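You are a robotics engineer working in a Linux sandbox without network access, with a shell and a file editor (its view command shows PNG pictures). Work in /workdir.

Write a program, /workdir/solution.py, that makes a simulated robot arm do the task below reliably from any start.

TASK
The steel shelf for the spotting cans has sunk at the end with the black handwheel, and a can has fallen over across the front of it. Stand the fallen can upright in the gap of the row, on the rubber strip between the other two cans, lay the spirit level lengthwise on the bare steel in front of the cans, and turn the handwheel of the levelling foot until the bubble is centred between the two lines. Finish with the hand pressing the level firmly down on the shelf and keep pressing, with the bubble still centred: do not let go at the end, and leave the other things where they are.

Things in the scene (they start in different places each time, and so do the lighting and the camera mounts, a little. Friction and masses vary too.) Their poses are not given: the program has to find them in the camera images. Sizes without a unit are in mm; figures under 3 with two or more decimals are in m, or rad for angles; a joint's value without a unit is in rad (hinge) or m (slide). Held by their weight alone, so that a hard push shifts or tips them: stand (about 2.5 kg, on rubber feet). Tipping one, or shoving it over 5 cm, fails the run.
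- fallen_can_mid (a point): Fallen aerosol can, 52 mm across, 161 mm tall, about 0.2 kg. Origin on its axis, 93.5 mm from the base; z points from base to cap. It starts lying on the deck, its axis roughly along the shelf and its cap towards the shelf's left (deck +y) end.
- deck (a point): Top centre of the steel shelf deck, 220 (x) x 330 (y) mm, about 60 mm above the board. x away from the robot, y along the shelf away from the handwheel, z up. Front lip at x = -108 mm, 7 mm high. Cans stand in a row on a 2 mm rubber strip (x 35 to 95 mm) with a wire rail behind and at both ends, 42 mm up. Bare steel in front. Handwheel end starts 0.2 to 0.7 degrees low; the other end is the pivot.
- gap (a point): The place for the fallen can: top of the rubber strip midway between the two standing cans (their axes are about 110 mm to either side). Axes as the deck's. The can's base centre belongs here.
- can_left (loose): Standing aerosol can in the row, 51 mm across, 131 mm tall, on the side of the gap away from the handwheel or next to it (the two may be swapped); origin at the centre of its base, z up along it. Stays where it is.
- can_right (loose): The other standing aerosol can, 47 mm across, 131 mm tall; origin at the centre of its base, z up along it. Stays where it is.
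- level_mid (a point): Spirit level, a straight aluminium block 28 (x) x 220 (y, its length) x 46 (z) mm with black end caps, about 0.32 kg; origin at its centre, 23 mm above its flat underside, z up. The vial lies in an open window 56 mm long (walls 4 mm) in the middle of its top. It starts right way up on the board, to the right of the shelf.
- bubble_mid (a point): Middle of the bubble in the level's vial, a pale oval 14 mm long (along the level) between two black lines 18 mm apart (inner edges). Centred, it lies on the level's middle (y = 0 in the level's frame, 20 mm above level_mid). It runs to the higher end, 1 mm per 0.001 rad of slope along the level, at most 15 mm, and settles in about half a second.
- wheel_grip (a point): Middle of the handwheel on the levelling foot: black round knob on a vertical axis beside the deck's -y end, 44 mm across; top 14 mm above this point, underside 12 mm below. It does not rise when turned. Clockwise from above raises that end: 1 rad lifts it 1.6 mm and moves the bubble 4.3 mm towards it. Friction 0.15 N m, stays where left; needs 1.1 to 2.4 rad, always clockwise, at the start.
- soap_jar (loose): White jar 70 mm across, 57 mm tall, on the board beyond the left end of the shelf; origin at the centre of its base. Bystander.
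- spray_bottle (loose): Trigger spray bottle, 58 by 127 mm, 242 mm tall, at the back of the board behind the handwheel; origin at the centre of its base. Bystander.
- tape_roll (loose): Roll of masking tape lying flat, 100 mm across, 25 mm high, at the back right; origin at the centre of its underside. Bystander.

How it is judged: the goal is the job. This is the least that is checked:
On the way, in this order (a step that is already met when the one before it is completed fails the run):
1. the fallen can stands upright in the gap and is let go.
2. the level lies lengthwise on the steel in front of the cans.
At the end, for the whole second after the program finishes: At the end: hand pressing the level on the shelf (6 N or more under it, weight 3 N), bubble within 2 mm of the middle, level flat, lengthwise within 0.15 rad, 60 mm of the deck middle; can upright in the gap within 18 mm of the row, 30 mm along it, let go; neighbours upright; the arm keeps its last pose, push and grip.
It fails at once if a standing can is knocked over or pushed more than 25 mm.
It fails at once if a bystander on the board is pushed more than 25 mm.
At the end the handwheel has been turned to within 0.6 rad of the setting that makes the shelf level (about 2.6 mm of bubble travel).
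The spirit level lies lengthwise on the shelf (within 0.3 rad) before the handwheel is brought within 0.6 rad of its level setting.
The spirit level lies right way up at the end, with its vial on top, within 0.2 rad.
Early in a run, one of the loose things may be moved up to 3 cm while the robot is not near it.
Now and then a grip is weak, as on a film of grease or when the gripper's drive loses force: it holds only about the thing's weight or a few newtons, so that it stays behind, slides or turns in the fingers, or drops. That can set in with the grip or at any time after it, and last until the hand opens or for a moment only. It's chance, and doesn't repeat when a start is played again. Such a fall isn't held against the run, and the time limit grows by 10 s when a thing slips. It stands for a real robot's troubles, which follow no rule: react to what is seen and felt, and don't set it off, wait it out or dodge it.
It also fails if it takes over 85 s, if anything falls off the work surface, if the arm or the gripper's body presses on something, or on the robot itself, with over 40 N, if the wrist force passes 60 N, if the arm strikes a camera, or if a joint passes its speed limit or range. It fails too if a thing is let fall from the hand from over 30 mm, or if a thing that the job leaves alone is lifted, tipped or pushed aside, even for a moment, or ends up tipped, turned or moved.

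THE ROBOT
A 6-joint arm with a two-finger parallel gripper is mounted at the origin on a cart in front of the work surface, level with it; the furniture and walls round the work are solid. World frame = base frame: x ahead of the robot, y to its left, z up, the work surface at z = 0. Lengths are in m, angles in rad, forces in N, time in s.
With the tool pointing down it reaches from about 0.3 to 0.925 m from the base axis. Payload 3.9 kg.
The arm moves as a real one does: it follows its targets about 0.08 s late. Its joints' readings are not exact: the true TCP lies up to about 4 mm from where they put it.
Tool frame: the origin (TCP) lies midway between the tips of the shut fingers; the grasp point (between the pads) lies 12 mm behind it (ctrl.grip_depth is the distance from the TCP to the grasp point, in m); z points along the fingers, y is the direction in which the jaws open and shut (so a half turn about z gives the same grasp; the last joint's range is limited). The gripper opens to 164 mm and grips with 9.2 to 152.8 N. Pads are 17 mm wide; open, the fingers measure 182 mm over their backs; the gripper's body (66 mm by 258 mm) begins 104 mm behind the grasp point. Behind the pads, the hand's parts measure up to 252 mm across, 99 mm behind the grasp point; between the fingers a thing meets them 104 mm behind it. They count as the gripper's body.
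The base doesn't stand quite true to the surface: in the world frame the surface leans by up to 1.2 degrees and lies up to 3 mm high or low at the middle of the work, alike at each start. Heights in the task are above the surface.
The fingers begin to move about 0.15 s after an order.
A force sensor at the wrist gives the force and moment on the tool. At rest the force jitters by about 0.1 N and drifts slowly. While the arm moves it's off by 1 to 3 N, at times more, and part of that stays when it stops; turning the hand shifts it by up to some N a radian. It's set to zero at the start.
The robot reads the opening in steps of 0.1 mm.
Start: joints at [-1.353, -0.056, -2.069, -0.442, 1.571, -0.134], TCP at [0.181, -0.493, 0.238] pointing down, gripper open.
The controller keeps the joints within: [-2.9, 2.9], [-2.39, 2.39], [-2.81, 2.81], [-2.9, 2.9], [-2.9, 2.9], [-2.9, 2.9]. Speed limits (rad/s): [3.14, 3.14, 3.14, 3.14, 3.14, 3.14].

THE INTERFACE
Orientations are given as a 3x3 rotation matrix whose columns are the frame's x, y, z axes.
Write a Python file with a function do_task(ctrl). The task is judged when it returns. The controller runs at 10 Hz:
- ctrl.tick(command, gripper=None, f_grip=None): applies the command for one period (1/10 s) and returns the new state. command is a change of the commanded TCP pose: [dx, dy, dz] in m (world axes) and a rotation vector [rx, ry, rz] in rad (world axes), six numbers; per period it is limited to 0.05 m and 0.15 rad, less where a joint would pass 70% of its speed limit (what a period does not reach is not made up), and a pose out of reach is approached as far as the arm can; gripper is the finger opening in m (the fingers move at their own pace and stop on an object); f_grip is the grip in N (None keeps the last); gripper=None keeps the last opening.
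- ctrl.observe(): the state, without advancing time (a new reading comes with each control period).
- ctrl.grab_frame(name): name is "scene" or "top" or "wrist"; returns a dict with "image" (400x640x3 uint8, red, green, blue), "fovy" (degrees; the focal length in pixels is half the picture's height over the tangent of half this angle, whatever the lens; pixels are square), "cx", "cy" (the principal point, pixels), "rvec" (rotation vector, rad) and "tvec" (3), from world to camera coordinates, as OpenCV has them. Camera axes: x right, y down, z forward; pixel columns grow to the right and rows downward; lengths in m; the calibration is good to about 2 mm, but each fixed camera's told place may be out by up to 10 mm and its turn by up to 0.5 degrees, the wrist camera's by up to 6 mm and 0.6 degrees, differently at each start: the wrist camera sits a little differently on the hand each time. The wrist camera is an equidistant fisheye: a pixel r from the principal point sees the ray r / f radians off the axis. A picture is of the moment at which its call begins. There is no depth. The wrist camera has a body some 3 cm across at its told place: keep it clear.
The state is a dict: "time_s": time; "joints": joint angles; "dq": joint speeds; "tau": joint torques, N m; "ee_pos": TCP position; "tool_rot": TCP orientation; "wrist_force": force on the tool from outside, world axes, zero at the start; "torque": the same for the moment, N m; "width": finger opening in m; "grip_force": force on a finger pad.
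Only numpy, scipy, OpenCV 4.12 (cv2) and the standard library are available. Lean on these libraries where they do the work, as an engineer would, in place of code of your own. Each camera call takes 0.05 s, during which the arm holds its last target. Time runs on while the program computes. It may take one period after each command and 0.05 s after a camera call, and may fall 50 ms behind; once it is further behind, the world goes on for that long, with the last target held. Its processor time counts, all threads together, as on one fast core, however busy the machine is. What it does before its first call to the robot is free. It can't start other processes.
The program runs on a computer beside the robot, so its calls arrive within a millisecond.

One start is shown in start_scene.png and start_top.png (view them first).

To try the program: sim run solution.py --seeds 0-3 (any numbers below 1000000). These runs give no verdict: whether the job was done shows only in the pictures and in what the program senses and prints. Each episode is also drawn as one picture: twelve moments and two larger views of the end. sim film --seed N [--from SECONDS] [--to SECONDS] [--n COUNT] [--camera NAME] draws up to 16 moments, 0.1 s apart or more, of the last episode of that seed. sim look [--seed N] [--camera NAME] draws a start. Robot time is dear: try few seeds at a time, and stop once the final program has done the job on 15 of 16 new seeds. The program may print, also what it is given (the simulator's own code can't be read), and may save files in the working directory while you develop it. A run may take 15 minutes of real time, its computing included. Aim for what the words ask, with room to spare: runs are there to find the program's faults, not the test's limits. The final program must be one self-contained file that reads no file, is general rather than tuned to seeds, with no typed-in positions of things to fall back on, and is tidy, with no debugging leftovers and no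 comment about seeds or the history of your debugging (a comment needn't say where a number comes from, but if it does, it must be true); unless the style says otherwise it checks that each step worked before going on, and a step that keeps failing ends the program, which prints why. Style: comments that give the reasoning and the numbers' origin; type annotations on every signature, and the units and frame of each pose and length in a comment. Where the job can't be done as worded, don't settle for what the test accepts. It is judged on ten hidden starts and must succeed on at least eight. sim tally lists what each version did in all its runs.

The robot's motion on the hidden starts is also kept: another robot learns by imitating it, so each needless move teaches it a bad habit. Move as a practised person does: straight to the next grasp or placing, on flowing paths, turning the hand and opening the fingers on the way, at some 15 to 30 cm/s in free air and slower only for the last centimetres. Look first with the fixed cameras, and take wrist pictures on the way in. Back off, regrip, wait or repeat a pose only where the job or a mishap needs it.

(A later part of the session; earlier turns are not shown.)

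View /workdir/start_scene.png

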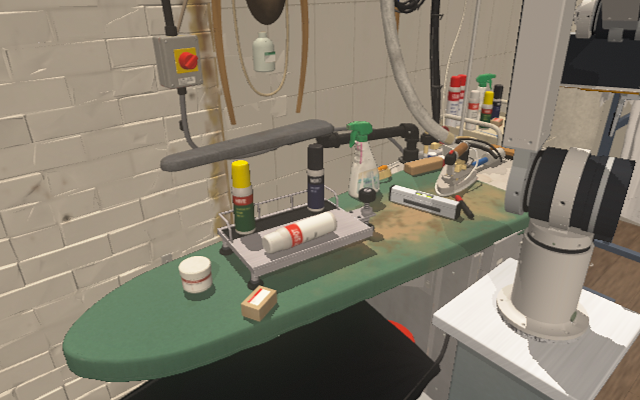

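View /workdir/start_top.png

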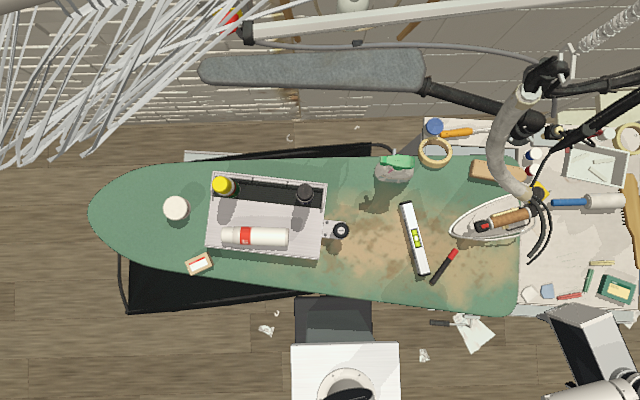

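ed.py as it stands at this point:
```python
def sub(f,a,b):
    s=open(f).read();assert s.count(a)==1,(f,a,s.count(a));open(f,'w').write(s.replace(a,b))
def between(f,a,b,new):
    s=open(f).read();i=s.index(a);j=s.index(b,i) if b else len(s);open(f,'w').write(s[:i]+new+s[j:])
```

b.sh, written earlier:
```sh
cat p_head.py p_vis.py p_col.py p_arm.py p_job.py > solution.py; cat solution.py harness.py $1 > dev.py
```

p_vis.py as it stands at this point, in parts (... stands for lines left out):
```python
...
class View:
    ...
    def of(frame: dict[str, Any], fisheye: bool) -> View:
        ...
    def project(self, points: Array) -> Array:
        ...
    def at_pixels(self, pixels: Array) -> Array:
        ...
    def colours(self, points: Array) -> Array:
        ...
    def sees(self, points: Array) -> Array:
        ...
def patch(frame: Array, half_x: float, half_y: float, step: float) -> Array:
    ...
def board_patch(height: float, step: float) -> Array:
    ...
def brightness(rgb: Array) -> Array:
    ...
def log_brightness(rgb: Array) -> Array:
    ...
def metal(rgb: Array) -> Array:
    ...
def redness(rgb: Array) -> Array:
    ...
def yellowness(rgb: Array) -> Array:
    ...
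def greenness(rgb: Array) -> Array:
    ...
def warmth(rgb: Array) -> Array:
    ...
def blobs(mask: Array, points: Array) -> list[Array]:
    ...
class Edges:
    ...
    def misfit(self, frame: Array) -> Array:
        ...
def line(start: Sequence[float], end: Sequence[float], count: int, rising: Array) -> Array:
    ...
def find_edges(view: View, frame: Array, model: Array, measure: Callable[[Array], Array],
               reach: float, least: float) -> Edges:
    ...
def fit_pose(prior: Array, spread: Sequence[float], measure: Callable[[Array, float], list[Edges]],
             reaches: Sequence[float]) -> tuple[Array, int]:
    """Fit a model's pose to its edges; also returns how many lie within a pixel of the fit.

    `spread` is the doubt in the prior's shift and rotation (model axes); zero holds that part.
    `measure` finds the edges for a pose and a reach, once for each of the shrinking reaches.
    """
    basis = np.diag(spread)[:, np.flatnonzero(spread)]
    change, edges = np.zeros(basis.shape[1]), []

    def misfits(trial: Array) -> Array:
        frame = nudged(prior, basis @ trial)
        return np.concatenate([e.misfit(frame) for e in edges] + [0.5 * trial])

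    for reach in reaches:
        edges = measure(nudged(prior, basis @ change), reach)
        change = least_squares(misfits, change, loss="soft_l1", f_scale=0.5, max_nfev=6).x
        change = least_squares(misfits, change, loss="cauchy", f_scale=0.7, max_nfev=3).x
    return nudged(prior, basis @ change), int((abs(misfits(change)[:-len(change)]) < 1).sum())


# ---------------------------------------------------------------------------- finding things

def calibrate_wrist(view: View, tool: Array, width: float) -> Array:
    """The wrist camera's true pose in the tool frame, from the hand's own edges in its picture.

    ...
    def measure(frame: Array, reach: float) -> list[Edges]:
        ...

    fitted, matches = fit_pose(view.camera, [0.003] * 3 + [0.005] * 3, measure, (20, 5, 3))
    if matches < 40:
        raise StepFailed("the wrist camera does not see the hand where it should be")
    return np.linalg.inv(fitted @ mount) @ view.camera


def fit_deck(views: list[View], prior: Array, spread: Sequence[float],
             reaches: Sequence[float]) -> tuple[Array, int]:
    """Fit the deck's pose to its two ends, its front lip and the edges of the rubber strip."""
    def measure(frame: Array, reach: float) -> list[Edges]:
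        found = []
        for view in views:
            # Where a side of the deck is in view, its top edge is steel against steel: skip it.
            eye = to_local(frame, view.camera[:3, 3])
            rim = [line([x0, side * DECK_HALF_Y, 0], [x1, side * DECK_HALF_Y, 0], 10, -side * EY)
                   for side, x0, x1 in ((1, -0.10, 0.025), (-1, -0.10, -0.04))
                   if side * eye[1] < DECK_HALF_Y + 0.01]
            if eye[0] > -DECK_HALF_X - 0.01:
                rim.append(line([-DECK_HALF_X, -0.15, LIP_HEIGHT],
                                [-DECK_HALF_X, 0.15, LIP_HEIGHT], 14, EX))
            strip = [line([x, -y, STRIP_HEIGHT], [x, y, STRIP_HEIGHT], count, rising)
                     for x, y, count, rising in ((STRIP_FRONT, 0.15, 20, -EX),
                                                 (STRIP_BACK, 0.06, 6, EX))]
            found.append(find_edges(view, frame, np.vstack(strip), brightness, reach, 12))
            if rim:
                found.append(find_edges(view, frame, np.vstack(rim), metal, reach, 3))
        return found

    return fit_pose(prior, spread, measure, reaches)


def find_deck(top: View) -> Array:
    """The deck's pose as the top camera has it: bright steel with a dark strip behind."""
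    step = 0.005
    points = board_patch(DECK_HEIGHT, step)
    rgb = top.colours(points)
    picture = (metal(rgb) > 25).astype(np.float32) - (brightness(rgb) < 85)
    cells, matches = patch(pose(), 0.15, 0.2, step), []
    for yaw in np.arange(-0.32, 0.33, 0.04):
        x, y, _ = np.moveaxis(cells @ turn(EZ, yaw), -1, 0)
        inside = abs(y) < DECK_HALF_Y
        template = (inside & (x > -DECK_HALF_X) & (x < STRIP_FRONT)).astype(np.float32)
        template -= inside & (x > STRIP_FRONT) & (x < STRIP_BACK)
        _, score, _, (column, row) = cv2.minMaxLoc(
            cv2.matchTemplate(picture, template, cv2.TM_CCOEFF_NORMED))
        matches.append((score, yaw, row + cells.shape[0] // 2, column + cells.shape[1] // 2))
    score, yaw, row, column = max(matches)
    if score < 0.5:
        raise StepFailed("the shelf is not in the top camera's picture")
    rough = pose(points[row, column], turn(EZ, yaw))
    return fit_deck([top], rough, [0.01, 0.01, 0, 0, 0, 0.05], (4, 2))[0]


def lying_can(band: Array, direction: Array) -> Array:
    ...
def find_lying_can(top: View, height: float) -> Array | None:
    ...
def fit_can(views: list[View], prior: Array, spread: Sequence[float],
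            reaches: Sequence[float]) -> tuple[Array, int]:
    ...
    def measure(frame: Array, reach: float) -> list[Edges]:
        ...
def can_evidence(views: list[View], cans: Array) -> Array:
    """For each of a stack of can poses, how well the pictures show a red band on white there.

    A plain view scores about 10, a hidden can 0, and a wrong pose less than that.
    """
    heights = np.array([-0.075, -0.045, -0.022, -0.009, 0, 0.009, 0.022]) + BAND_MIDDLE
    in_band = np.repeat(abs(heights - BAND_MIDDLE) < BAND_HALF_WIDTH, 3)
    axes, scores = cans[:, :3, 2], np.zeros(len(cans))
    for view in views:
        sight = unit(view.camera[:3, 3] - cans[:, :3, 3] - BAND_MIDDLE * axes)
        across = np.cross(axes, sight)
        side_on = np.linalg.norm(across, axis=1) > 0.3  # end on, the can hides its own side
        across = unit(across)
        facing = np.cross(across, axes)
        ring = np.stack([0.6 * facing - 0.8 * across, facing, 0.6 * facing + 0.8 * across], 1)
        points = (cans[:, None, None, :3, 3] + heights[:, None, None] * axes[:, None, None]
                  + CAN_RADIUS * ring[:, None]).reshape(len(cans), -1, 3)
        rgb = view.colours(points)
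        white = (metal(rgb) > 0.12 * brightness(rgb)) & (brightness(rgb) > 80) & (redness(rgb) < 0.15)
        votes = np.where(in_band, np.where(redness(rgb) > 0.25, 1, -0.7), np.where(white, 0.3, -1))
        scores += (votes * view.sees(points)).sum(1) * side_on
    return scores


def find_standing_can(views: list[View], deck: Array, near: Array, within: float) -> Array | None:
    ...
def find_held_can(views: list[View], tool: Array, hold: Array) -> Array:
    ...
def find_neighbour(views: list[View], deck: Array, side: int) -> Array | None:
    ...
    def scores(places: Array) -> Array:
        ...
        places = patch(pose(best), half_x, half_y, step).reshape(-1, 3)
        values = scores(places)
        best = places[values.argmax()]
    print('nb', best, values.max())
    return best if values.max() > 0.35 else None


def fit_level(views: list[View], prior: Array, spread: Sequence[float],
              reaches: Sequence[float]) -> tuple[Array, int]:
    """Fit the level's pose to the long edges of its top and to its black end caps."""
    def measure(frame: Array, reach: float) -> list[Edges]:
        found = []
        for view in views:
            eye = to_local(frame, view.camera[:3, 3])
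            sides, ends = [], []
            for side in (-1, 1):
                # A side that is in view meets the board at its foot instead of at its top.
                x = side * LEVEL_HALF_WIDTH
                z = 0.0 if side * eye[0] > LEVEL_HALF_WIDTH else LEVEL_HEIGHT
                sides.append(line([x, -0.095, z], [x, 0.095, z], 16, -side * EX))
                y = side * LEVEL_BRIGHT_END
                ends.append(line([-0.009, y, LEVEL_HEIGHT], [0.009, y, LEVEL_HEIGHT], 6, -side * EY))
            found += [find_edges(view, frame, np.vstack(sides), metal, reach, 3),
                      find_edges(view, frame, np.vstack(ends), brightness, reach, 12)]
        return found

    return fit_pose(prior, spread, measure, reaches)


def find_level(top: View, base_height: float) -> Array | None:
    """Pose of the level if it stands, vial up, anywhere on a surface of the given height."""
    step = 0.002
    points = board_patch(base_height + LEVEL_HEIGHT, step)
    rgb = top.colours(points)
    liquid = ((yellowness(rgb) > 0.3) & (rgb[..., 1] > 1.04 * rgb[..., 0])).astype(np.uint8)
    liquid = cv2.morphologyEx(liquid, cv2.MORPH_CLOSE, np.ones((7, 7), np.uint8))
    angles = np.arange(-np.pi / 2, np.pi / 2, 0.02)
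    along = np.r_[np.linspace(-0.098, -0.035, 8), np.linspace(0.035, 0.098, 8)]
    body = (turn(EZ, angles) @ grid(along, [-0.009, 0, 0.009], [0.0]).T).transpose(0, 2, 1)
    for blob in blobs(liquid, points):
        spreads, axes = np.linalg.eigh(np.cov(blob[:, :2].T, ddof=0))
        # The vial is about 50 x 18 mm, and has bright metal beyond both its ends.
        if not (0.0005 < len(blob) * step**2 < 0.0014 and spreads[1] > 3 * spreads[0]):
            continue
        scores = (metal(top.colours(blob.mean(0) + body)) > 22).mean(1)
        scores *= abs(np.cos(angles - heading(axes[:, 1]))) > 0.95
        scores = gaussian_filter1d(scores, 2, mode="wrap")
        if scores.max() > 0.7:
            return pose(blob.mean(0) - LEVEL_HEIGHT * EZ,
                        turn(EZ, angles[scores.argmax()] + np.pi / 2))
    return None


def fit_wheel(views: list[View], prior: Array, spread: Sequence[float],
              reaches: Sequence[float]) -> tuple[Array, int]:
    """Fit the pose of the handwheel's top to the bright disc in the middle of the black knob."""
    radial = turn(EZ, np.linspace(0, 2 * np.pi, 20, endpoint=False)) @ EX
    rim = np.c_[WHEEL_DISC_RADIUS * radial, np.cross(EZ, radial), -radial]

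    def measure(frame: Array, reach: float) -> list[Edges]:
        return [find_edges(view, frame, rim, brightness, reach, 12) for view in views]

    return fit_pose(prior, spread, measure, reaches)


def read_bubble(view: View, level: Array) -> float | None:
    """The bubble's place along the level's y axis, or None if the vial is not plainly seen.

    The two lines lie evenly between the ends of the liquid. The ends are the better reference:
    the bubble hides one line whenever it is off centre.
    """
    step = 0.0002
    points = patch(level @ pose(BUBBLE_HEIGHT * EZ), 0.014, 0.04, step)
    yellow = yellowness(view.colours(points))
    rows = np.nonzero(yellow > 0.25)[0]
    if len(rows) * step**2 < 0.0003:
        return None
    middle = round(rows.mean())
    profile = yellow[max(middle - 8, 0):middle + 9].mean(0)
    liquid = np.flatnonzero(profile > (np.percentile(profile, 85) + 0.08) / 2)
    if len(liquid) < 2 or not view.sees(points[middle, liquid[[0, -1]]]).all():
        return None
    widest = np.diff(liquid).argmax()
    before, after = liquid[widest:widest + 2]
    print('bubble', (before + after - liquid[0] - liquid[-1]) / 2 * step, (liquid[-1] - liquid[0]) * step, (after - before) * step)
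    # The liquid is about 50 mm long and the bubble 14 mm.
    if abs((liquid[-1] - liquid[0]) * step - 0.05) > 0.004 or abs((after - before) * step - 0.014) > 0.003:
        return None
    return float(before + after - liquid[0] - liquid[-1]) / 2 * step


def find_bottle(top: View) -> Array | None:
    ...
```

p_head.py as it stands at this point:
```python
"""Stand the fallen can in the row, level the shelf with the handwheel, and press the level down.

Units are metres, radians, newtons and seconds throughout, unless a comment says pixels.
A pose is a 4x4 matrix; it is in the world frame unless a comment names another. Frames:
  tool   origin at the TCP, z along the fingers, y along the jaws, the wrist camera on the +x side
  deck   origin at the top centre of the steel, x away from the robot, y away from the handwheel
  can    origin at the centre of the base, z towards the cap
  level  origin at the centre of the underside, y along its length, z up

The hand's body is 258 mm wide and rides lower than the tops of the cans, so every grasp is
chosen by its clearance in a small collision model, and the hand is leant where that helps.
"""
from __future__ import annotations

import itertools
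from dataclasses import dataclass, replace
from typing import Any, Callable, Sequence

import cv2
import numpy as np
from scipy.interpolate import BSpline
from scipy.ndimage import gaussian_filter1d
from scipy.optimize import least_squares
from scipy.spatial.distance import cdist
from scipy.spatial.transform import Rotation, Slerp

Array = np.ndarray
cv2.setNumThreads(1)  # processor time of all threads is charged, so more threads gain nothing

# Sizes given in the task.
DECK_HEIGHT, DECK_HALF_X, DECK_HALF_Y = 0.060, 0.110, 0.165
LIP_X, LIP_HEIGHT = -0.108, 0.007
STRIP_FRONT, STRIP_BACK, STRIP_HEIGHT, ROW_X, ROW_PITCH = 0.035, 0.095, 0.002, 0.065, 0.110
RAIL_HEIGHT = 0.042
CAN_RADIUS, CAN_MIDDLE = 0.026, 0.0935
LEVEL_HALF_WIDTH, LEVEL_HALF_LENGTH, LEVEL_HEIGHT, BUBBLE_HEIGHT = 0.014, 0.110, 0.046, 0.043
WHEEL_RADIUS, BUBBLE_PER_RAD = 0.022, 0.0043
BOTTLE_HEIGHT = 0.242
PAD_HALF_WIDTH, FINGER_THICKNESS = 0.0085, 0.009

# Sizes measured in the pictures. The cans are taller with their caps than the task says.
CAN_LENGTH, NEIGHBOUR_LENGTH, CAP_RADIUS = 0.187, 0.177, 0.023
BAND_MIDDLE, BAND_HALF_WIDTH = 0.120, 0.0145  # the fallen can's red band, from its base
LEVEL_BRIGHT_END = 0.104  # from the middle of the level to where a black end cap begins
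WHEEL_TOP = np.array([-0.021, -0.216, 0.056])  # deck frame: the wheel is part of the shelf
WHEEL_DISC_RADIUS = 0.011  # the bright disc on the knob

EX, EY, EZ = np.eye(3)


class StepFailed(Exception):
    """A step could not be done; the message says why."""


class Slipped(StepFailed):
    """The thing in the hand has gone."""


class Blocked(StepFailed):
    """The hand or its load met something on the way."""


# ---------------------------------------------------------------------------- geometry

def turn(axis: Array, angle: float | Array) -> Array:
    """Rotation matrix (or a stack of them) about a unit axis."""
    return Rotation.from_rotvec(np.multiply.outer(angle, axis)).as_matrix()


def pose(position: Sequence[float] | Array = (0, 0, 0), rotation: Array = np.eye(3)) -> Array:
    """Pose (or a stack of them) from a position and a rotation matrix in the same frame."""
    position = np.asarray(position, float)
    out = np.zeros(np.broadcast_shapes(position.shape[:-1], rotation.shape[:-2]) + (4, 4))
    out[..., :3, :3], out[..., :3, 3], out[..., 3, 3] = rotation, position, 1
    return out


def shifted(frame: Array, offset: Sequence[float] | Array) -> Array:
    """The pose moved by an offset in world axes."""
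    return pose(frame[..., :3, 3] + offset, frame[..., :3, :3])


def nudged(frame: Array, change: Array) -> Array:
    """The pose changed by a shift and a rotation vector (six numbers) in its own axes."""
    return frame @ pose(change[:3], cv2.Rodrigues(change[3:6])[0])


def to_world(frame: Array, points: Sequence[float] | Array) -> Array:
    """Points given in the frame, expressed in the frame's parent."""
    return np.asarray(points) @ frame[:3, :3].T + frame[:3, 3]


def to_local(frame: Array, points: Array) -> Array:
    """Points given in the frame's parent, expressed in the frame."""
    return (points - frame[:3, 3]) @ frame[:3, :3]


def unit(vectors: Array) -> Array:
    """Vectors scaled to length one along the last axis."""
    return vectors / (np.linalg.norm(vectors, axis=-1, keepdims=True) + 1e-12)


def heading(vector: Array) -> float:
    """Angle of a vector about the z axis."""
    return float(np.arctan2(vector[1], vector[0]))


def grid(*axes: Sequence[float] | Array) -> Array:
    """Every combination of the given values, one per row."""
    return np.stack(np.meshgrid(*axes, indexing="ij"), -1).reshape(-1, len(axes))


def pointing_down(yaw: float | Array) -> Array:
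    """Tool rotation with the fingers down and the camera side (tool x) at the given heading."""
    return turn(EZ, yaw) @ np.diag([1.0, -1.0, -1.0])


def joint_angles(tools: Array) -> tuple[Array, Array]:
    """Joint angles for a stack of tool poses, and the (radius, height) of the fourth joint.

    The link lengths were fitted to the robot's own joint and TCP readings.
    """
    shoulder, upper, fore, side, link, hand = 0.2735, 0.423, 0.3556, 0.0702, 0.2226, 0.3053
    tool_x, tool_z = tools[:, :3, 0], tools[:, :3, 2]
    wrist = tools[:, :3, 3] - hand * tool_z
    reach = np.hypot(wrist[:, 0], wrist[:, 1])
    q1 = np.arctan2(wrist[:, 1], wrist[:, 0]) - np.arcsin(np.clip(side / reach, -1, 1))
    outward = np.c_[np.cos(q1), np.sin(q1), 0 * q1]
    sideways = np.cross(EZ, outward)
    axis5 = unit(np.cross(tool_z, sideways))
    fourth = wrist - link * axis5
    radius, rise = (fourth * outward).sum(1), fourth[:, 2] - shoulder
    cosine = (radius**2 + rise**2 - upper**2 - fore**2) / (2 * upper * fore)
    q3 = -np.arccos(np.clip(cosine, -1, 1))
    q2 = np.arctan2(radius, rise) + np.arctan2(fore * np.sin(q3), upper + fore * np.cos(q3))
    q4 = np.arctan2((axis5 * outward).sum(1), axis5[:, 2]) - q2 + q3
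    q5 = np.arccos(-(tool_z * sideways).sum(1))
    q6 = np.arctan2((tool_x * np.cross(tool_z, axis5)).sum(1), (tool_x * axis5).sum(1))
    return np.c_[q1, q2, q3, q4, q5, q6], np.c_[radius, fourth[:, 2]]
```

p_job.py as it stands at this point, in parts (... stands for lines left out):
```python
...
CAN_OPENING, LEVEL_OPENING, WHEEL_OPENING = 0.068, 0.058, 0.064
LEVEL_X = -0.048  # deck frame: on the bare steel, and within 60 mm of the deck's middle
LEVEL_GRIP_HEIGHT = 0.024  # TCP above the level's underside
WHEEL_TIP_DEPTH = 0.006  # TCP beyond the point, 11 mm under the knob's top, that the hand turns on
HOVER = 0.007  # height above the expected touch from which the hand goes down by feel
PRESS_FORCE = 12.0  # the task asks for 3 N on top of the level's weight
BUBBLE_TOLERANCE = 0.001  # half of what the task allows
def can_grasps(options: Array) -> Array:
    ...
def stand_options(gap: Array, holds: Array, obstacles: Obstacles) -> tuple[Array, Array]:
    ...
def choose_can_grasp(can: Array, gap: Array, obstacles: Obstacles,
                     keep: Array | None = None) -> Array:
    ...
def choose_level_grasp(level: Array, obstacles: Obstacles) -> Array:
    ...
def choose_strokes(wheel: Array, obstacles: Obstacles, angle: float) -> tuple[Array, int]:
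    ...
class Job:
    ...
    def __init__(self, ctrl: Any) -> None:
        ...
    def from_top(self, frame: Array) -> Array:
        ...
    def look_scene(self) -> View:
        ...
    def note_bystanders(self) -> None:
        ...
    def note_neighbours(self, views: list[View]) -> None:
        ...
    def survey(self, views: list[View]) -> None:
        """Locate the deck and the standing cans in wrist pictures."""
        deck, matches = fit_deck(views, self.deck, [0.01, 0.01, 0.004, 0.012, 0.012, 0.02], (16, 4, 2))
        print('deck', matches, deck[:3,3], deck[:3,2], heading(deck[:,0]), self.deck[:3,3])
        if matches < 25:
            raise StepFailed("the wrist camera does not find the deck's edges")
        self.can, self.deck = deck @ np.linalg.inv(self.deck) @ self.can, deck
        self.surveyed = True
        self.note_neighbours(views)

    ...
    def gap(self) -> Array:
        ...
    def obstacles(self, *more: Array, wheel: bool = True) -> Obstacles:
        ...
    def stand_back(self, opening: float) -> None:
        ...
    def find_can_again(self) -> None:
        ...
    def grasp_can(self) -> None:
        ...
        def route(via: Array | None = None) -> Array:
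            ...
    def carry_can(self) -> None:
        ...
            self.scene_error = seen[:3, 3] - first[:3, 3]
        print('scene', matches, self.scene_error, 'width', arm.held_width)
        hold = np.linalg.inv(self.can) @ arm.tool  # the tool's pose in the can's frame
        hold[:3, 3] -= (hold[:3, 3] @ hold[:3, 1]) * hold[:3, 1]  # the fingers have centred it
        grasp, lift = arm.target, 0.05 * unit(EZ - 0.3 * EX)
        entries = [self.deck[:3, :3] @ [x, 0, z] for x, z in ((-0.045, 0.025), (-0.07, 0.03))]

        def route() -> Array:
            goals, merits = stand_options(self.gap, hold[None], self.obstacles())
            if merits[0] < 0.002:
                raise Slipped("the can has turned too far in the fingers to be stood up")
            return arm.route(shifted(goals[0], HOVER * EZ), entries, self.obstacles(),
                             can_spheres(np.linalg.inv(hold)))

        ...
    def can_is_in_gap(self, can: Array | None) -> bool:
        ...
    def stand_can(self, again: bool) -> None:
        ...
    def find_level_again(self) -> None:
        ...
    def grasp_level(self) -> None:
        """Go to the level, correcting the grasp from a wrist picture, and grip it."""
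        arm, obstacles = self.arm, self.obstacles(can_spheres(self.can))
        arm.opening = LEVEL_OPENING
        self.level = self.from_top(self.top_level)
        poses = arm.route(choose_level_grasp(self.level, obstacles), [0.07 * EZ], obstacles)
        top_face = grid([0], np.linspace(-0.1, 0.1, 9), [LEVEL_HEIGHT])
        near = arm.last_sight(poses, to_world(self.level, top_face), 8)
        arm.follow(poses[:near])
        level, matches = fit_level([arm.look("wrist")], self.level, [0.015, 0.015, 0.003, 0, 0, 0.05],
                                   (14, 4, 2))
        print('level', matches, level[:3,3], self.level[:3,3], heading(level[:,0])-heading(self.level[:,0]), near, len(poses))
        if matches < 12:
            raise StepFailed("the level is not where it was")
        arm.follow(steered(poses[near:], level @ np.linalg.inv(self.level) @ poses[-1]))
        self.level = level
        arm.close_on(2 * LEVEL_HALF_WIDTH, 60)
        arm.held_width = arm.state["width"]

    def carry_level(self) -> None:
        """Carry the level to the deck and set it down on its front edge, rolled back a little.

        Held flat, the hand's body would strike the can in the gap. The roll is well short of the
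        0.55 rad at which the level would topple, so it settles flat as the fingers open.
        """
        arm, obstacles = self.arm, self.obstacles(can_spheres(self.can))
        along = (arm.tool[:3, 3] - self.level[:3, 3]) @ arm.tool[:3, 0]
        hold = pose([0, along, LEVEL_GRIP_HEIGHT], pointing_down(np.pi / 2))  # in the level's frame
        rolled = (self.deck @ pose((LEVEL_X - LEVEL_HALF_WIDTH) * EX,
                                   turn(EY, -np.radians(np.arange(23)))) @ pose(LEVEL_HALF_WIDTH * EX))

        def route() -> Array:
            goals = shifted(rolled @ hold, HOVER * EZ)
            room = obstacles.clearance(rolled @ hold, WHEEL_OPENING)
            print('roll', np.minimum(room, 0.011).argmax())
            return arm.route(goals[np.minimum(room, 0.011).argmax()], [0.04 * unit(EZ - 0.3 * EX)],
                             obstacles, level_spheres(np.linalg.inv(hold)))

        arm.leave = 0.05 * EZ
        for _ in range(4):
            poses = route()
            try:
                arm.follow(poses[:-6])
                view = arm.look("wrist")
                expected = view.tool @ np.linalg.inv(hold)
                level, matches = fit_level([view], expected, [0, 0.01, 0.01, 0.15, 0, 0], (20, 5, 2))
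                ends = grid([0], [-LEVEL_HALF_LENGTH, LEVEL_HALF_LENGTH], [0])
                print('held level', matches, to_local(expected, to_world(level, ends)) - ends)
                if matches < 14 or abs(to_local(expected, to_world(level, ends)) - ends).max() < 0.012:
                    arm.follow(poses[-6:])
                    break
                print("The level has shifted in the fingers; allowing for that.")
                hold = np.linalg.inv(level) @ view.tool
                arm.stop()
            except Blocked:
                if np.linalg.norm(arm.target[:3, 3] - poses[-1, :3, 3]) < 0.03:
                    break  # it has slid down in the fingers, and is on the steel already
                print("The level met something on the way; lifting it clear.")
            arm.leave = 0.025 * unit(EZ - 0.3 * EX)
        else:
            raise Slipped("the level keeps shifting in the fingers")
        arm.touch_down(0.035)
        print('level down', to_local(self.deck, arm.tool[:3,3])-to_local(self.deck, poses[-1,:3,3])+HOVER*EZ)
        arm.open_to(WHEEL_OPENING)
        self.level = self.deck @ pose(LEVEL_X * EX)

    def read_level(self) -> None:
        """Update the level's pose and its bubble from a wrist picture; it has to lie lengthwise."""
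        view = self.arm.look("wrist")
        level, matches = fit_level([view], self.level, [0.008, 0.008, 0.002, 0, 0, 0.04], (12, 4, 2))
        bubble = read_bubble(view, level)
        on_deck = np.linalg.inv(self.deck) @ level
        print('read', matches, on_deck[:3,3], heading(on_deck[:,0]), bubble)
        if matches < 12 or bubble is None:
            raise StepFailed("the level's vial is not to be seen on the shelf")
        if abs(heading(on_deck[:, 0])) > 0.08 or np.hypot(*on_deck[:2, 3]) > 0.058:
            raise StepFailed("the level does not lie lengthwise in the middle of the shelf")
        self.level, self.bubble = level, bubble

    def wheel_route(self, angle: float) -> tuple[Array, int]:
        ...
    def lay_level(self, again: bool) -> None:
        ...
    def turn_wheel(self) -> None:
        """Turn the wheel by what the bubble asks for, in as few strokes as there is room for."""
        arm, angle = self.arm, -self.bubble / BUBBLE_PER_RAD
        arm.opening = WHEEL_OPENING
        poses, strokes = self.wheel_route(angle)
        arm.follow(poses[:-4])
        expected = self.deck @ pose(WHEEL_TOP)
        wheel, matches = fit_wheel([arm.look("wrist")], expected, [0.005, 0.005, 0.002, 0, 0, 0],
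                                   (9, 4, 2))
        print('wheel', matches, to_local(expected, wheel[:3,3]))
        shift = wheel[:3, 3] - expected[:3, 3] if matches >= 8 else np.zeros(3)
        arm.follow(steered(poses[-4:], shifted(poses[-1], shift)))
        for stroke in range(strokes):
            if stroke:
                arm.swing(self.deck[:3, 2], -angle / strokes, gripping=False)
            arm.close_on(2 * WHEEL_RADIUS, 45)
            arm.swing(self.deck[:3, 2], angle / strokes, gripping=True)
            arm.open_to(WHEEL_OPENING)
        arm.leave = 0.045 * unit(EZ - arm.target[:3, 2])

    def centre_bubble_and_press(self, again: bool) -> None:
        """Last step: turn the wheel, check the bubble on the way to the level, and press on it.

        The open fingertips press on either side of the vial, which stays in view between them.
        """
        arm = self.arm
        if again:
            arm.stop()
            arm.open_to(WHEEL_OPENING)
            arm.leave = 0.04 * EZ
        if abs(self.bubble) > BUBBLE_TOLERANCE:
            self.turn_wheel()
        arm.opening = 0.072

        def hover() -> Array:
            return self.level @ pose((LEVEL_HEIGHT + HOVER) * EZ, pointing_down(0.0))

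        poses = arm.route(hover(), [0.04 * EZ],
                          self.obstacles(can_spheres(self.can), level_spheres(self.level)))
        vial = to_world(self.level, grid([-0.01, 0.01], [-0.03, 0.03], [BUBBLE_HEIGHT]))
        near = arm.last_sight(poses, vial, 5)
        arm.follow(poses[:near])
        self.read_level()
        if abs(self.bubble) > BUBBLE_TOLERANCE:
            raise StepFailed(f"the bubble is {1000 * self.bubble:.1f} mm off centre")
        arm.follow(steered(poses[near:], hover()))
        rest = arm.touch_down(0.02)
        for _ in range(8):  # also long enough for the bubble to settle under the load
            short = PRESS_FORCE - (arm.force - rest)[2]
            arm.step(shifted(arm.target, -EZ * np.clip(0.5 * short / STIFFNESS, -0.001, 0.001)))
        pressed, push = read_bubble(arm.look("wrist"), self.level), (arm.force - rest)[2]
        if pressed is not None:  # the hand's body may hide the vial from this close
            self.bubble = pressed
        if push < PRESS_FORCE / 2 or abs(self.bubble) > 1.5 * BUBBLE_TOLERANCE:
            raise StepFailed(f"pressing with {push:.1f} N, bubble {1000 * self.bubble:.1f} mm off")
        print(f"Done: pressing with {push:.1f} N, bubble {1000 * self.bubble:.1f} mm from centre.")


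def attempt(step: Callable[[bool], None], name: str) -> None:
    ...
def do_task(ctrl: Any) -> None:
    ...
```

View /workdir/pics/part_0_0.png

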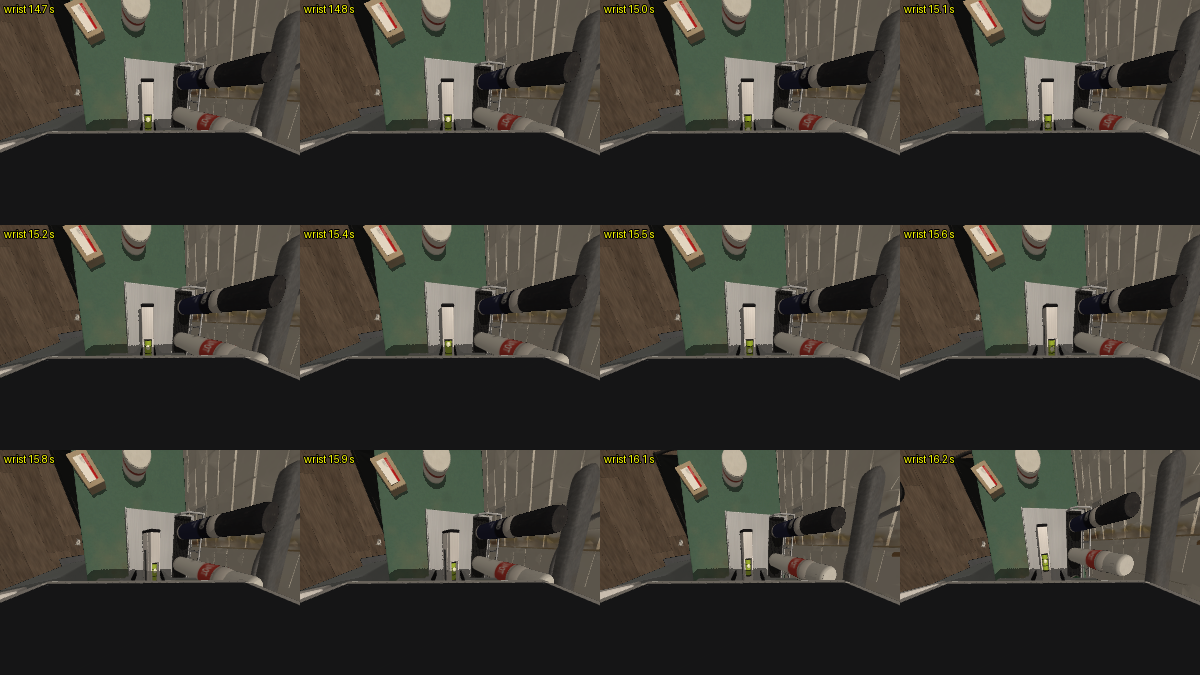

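```bash
cd /workdir; sim film --seed 0 --from 15.5 --to 16.4 --n 10 --camera wrist; python3 -c "
import cv2,glob,os,numpy as np
f=max(glob.glob('pics/part*'),key=os.path.getmtime);im=cv2.imread(f);print(im.shape)
t=[cv2.resize(im[225*(k//4)+40:225*(k//4)+140,300*(k%4)+110:300*(k%4)+190],None,fx=4.5,fy=4.5,interpolation=cv2.INTER_CUBIC) for k in range(10)]
cv2.imwrite('pics/a.png',np.vstack([np.hstack(t[:5]),np.hstack(t[5:])]))"
```

View /workdir/pics/a.png

```text
picture: /workdir/pics/part_1_0.png
(675, 1200, 3)
```

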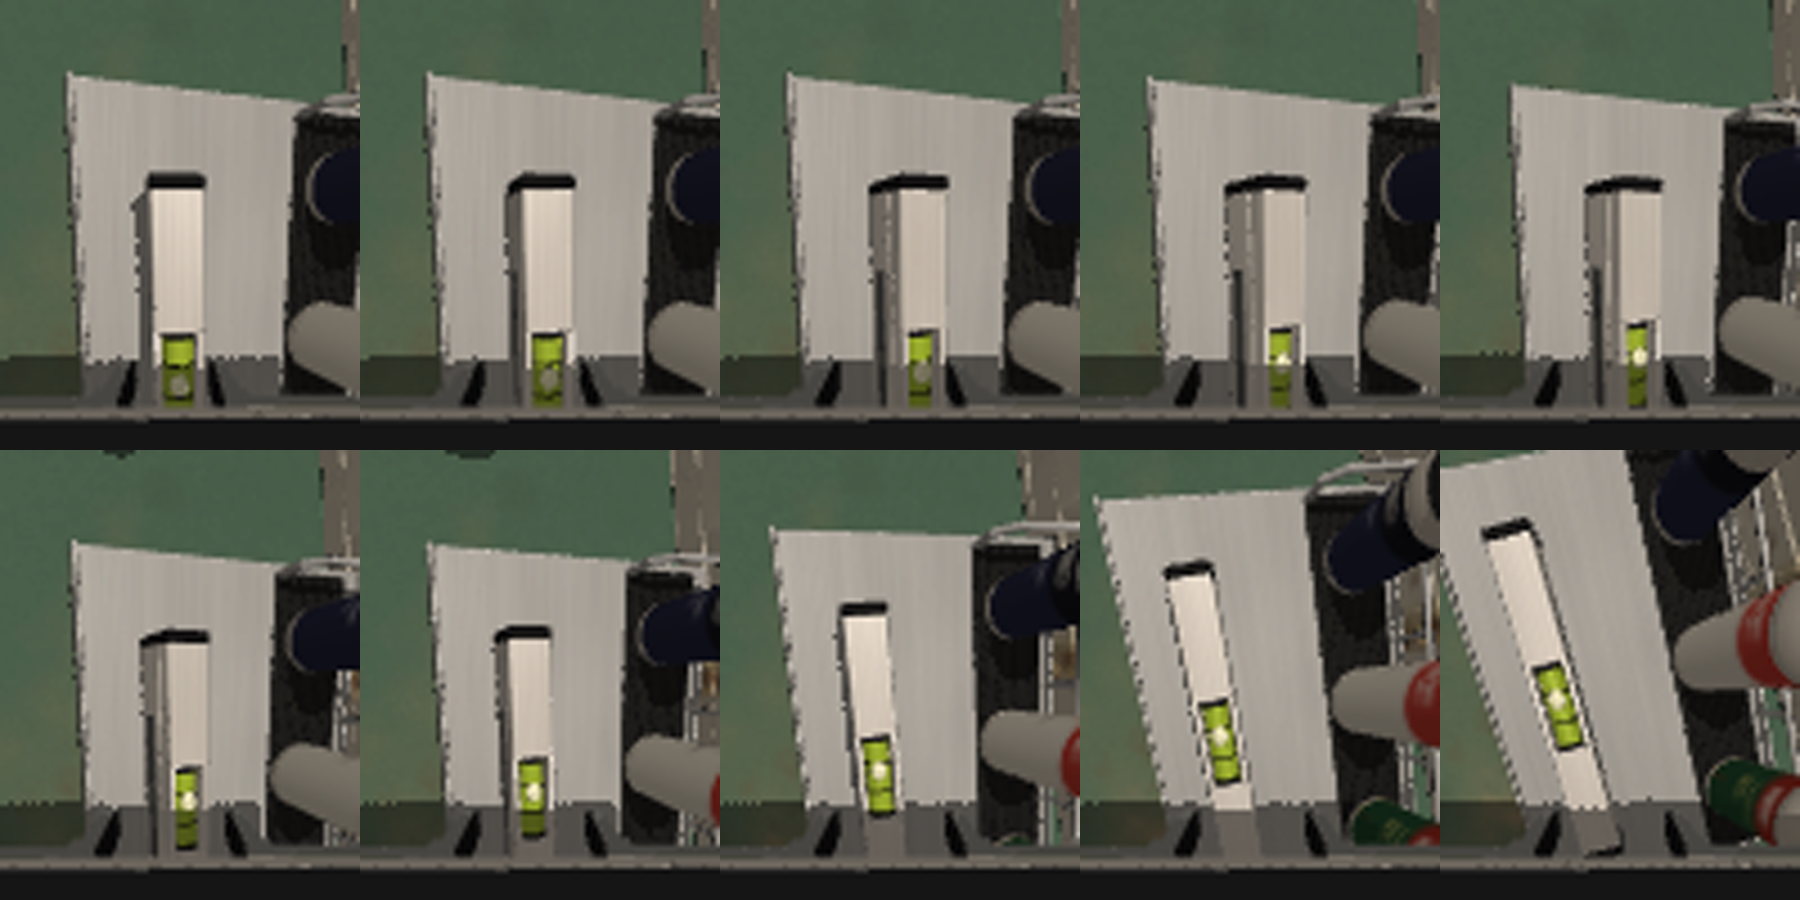

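```bash
cd /workdir; python3 - <<'E'
from ed import *
between('p_vis.py','    basis = np.diag(spread)','# ------------------------------------------','''    basis = np.diag(spread)[:, np.flatnonzero(spread)]
    change, edges = np.zeros(basis.shape[1]), []

    def misfits(trial: Array) -> Array:
        frame = nudged(prior, basis @ trial)
        return np.concatenate([e.misfit(frame) for e in edges])

    def costs(trial: Array, scale: float) -> Array:
        # A Cauchy loss for the edges alone: false edges must lose their pull, the prior must not.
        error = misfits(trial)
        return np.r_[np.sign(error) * scale * np.sqrt(np.log1p((error / scale)**2)), trial]

    for reach in reaches:
        edges = measure(nudged(prior, basis @ change), reach)
        change = least_squares(costs, change, args=(reach / 3,), max_nfev=7).x
    return nudged(prior, basis @ change), int((abs(misfits(change)) < 1).sum())


''')
between('p_vis.py','def fit_deck','def find_deck','''def wheel_edges(centre: Array) -> Array:
    """The rim of the bright disc on the handwheel (rows as for `line`), about a given centre."""
    radial = turn(EZ, np.linspace(0, 2 * np.pi, 16, endpoint=False)) @ EX
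    return np.c_[centre + WHEEL_DISC_RADIUS * radial, np.cross(EZ, radial), -radial]


def fit_deck(views: list[View], prior: Array, spread: Sequence[float],
             reaches: Sequence[float]) -> tuple[Array, int]:
    """Fit the deck's pose to its ends, its front, the edges of the rubber strip and the wheel."""
    strip = np.vstack([line([x, -y, STRIP_HEIGHT], [x, y, STRIP_HEIGHT], count, rising)
                       for x, y, count, rising in ((STRIP_FRONT, 0.15, 20, -EX),
                                                   (STRIP_BACK, 0.06, 6, EX))])

    def measure(frame: Array, reach: float) -> list[Edges]:
        found = []
        for view in views:
            # Each side shows against the board at its top or at the foot of its skirt,
            # whichever looks further out from where the camera is.
            eye = to_local(frame, view.camera[:3, 3])
            z = LIP_HEIGHT if eye[0] > -DECK_HALF_X else -SKIRT_DEPTH
            rim = [line([-DECK_HALF_X, -0.15, z], [-DECK_HALF_X, 0.15, z], 14, EX)]
            for side, x in ((1, 0.025), (-1, -0.055)):
                y, z = side * DECK_HALF_Y, 0.0 if side * eye[1] < DECK_HALF_Y else -SKIRT_DEPTH
                rim.append(line([-0.1, y, z], [x, y, z], 10, -side * EY))
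            found += [find_edges(view, frame, strip, brightness, reach, 12),
                      find_edges(view, frame, np.vstack(rim), metal, reach, 2.5)]
            if view.fisheye and reach < 8:
                found.append(find_edges(view, frame, wheel_edges(WHEEL_TOP), brightness, reach, 12))
        return found

    return fit_pose(prior, spread, measure, reaches)


''')
between('p_vis.py','def fit_wheel','def read_bubble','''def fit_wheel(view: View, prior: Array) -> tuple[Array, int]:
    """Fit the handwheel's top sideways; one picture cannot tell its height."""
    def measure(frame: Array, reach: float) -> list[Edges]:
        return [find_edges(view, frame, wheel_edges(np.zeros(3)), brightness, reach, 12)]

    return fit_pose(prior, [0.005, 0.005, 0, 0, 0, 0], measure, (9, 4, 2))


''')
between('p_vis.py','def fit_level','def find_level','''def fit_level(view: View, prior: Array, spread: Sequence[float],
              reaches: Sequence[float]) -> tuple[Array, int]:
    """Fit the level's pose to its vial and its black end caps; its sides do not show on steel."""
    def measure(frame: Array, reach: float) -> list[Edges]:
        eye = to_local(frame, view.camera[:3, 3])
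        vial, caps, sides = [], [], []
        for side in (-1, 1):
            x, y, z = side * VIAL_RADIUS, side * LIQUID_HALF_LENGTH, BUBBLE_HEIGHT
            vial += [line([x, -0.02, z - 0.003], [x, 0.02, z - 0.003], 6, -side * EX),
                     line([-0.003, y, z], [0.003, y, z], 3, -side * EY)]
            y, z = side * LEVEL_BRIGHT_END, LEVEL_HEIGHT
            caps.append(line([-0.009, y, z], [0.009, y, z], 5, -side * EY))
            # A side that is in view meets the ground at its foot instead of at its top.
            x, z = side * LEVEL_HALF_WIDTH, 0.0 if side * eye[0] > LEVEL_HALF_WIDTH else LEVEL_HEIGHT
            sides.append(line([x, -0.095, z], [x, 0.095, z], 10, -side * EX))
            caps += [line([x, y - 0.001, z], [x, y + 0.001, z], 2, side * EX) for y in (-0.107, 0.107)]
        found = [find_edges(view, frame, np.vstack(vial), yellowness, reach, 0.04),
                 find_edges(view, frame, np.vstack(caps), log_brightness, reach, 0.15)]
        if frame[2, 3] < DECK_HEIGHT / 2:
            found.append(find_edges(view, frame, np.vstack(sides), metal, reach, 4))
        return found

    return fit_pose(prior, spread, measure, reaches)


''')
sub('p_vis.py',"        white = (metal(rgb) > 0.12 * brightness(rgb)) & (brightness(rgb) > 80) & (redness(rgb) < 0.15)\n","        white = (rgb.min(-1) > 0.75 * rgb.max(-1)) & (brightness(rgb) > 70)\n")
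sub('p_vis.py',"abs((liquid[-1] - liquid[0]) * step - 0.05) > 0.004 or abs((after - before) * step - 0.014) > 0.003:","(abs((liquid[-1] - liquid[0]) * step - 2 * LIQUID_HALF_LENGTH) > 0.004\n            or abs((after - before) * step - 0.014) > 0.003):")
sub('p_vis.py',"    # The liquid is about 50 mm long and the bubble 14 mm.\n","    # Both the liquid and the bubble (14 mm) must have their true lengths.\n")
sub('p_head.py',"WHEEL_DISC_RADIUS = 0.011 ","WHEEL_DISC_RADIUS = 0.0104 ")
sub('p_head.py',"LEVEL_BRIGHT_END =","SKIRT_DEPTH = 0.019  # of the deck's turned-down sides\nVIAL_RADIUS, LIQUID_HALF_LENGTH = 0.009, 0.0255\nLEVEL_BRIGHT_END =")
sub('p_job.py','fit_level([arm.look("wrist")], ','fit_level(arm.look("wrist"), ')
sub('p_job.py','fit_level([view], self.level, [0.008, 0.008, 0.002, 0, 0, 0.04], (12, 4, 2))','fit_level(view, self.level, [0.01, 0.01, 0.002, 0, 0, 0.04], (22, 6, 3))')
sub('p_job.py','''fit_wheel([arm.look("wrist")], expected, [0.005, 0.005, 0.002, 0, 0, 0],
                                   (9, 4, 2))''','fit_wheel(arm.look("wrist"), expected)')
sub('p_job.py','''        deck, matches = fit_deck(views, self.deck, [0.01, 0.01, 0.004, 0.012, 0.012, 0.02], (16, 4, 2))''','''        deck, matches = fit_deck(views, self.deck, [0.01, 0.01, 0.003, 0.006, 0.006, 0.02], (14, 4, 2))''')
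between('p_job.py','''        def route() -> Array:
            goals = shifted(rolled''',"        arm.touch_down(0.035)",'''        room = obstacles.clearance(rolled @ hold, WHEEL_OPENING)
        goal = shifted(rolled[np.minimum(room, 0.011).argmax()] @ hold, HOVER * EZ)
        print('roll', np.minimum(room, 0.011).argmax())
        load = level_spheres(np.linalg.inv(hold))
        arm.leave = 0.05 * EZ
        for _ in range(3):
            try:
                arm.follow(arm.route(goal, [0.06 * unit(EZ - 0.3 * EX)], obstacles, load))
                break
            except Blocked:  # the level has slid or tipped in the fingers and hangs lower
                if np.linalg.norm(arm.target[:3, 3] - goal[:3, 3]) < 0.04:
                    break  # what it met is the steel
                print("The level met something on the way; lifting it clear.")
                arm.leave, load = 0.03 * unit(EZ - 0.3 * EX), load + [0, 0, 0.02, 0]
        else:
            raise StepFailed("the level keeps catching on its way to the shelf")
''')
sub('p_job.py',"to_local(self.deck, poses[-1,:3,3])+HOVER","to_local(self.deck, goal[:3,3])+HOVER")
sub('p_job.py',"arm.last_sight(poses, vial, 5)","arm.last_sight(poses, vial, 6)")
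E
cat > hk.py <<'E'
def HOOK(s,g,f):
    if g==WHEEL_OPENING and not hasattr(s,'n'): s.n=0
    if hasattr(s,'n') and s.n<14:
        s.n+=1;s.grab_frame('wrist')
    return g,f
E
sh b.sh hk.py; sim run dev.py --seeds 0
```

```text
seed 0: ran (46.65 s)
  peaks (forces smoothed over 0.04 s; joint_speed as a share of its limit): {'wrist_N': 19.78, 'joint_speed': 0.53}
  printed:
      path (array([-0.0199,  0.0049,  0.0669]), array([0. , 0. , 0.5])) 0.0259 0.006
    deck 142 [0.5505 0.1465 0.0615] [0.0029 0.0047 1.    ] -0.14342746610585191 [0.5566 0.1481 0.06  ]
    nb [0.068 0.115 0.   ] 0.6433779001235962
    nb [ 0.064 -0.106  0.   ] 0.6431597554406454
    can 79 [-0.0567 -0.1157  0.0225] [-0.0566 -0.1146  0.026 ] 0.015661412037796474
    choice [ 0.045   0.6981 -0.2967  0.009 ] [0.0266]
      path (array([-0.0198,  0.0048,  0.067 ]), array([0. , 0. , 0.5])) 0.0258 0.006
    scene 53 [-0.0093 -0.0047 -0.0083] width 0.050925000000000005
      path (array([-0.0445,  0.0065,  0.0251]), array([0. , 0. , 0.5])) 0.0183 0.013
    held 0.0 0.0 12.300000000000002 25 [[ 0.0011  0.0008 -0.0029]
     [-0.0016  0.0017  0.1171]]
    held 0.0 0.0 11.200000000000001 28 [[ 0.0023  0.0007 -0.0015]
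     [ 0.0002  0.0013  0.1185]]
    can down [ 0.0653  0.0044 -0.003 ]
    nb [0.07  0.113 0.   ] 0.7313416344778878
    nb [ 0.059 -0.106  0.   ] 0.6266379356384277
      path (array([0.  , 0.  , 0.07]), array([0.  , 0.07, 0.5 ])) 0.0157 0.0099
    stands [-0.0002  0.0004 -0.    ]
      path (array([0.  , 0.  , 0.07]), array([0. , 0. , 0.5])) 0.0155 0.013
    level 28 [ 0.5132 -0.2261  0.0019] [ 0.5117 -0.224   0.0033] 9.488108000899054e-05 4 14
    roll 19
      path (array([-0.0172,  0.    ,  0.0575]), array([0.09 , 0.105, 0.5  ])) 0.0117 0.0112
    Laying the level, try 1: it slipped out of the fingers.
      path (array([0., 0., 0.]), array([0. , 0. , 0.5])) 0.0445 0.013
      path (array([0.  , 0.  , 0.07]), array([0. , 0. , 0.5])) 0.0385 0.013
    level 41 [ 0.5119 -0.2239  0.0032] [ 0.5108 -0.2226  0.0033] -0.008788936053910401 8 21
    roll 19
      path (array([-0.0172,  0.    ,  0.0575]), array([0.09 , 0.105, 0.5  ])) 0.0125 0.0112
    level down [0.0017 0.0004 0.0008]
    strokes -1.75 2 0.7368099263650946 0.31753988898689245
      path (array([0.0001, 0.0002, 0.05  ]), array([0. , 0. , 0.5])) 0.0192 0.006
    bubble 0.0059 0.050800000000000005 0.013800000000000002
    read 20 [-0.0455 -0.0006 -0.0004] 0.003967685457645754 0.0059
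    strokes -1.372093023255814 1 0.9986485384064977 19.68251003333773
      path (array([-0.0091, -0.0142,  0.0471]), array([0. , 0. , 0.5])) 0.019 0.006
    wheel 16 [ 0.001  -0.0025  0.    ]
      path (array([0.  , 0.  , 0.04]), array([0. , 0. , 0.5])) 0.0184 0.006
    read 17 [-0.0472  0.0015  0.0005] 0.00923082316297105 None
    Centring the bubble, try 1: the level's vial is not to be seen on the shelf.
    strokes -1.372093023255814 1 0.9986485384064977 19.68251003333773
      path (array([-0.0091, -0.0142,  0.0471]), array([0. , 0. , 0.5])) 0.019 0.006
    wheel 16 [ 0.001  -0.0024 -0.    ]
      path (array([0.  , 0.  , 0.04]), array([0. , 0. , 0.5])) 0.0184 0.006
    read 14 [-0.0495  0.0018 -0.0001] 0.01195529889068371 None
    Centring the bubble, try 2: the level's vial is not to be seen on the shelf.
    strokes -1.372093023255814 1 0.9986485384064977 19.68251003333773
      path (array([-0.0091, -0.0142,  0.0471]), array([0. , 0. , 0.5])) 0.019 0.006
    wheel 16 [ 0.001  -0.0025 -0.    ]
      path (array([0.  , 0.  , 0.04]), array([0. , 0. , 0.5])) 0.0184 0.006
    read 15 [-0.0516  0.0019 -0.0007] 0.008467491246466926 None
    Centring the bubble, try 3: the level's vial is not to be seen on the shelf.
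    strokes -1.372093023255814 1 0.9986485384064977 19.68251003333773
      path (array([-0.0091, -0.0142,  0.0471]), array([0. , 0. , 0.5])) 0.019 0.006
    wheel 16 [ 0.001  -0.0024 -0.    ]
      path (array([0.  , 0.  , 0.04]), array([0. , 0. , 0.5])) 0.0183 0.006
    read 15 [-0.0518  0.002  -0.0007] 0.007314105295233343 None
    Centring the bubble, try 4: the level's vial is not to be seen on the shelf.
    Giving up: centring the bubble keeps failing.
    key 116861
seed 0 drawn, picture: /workdir/pics/film_23_0.png
1 run
```

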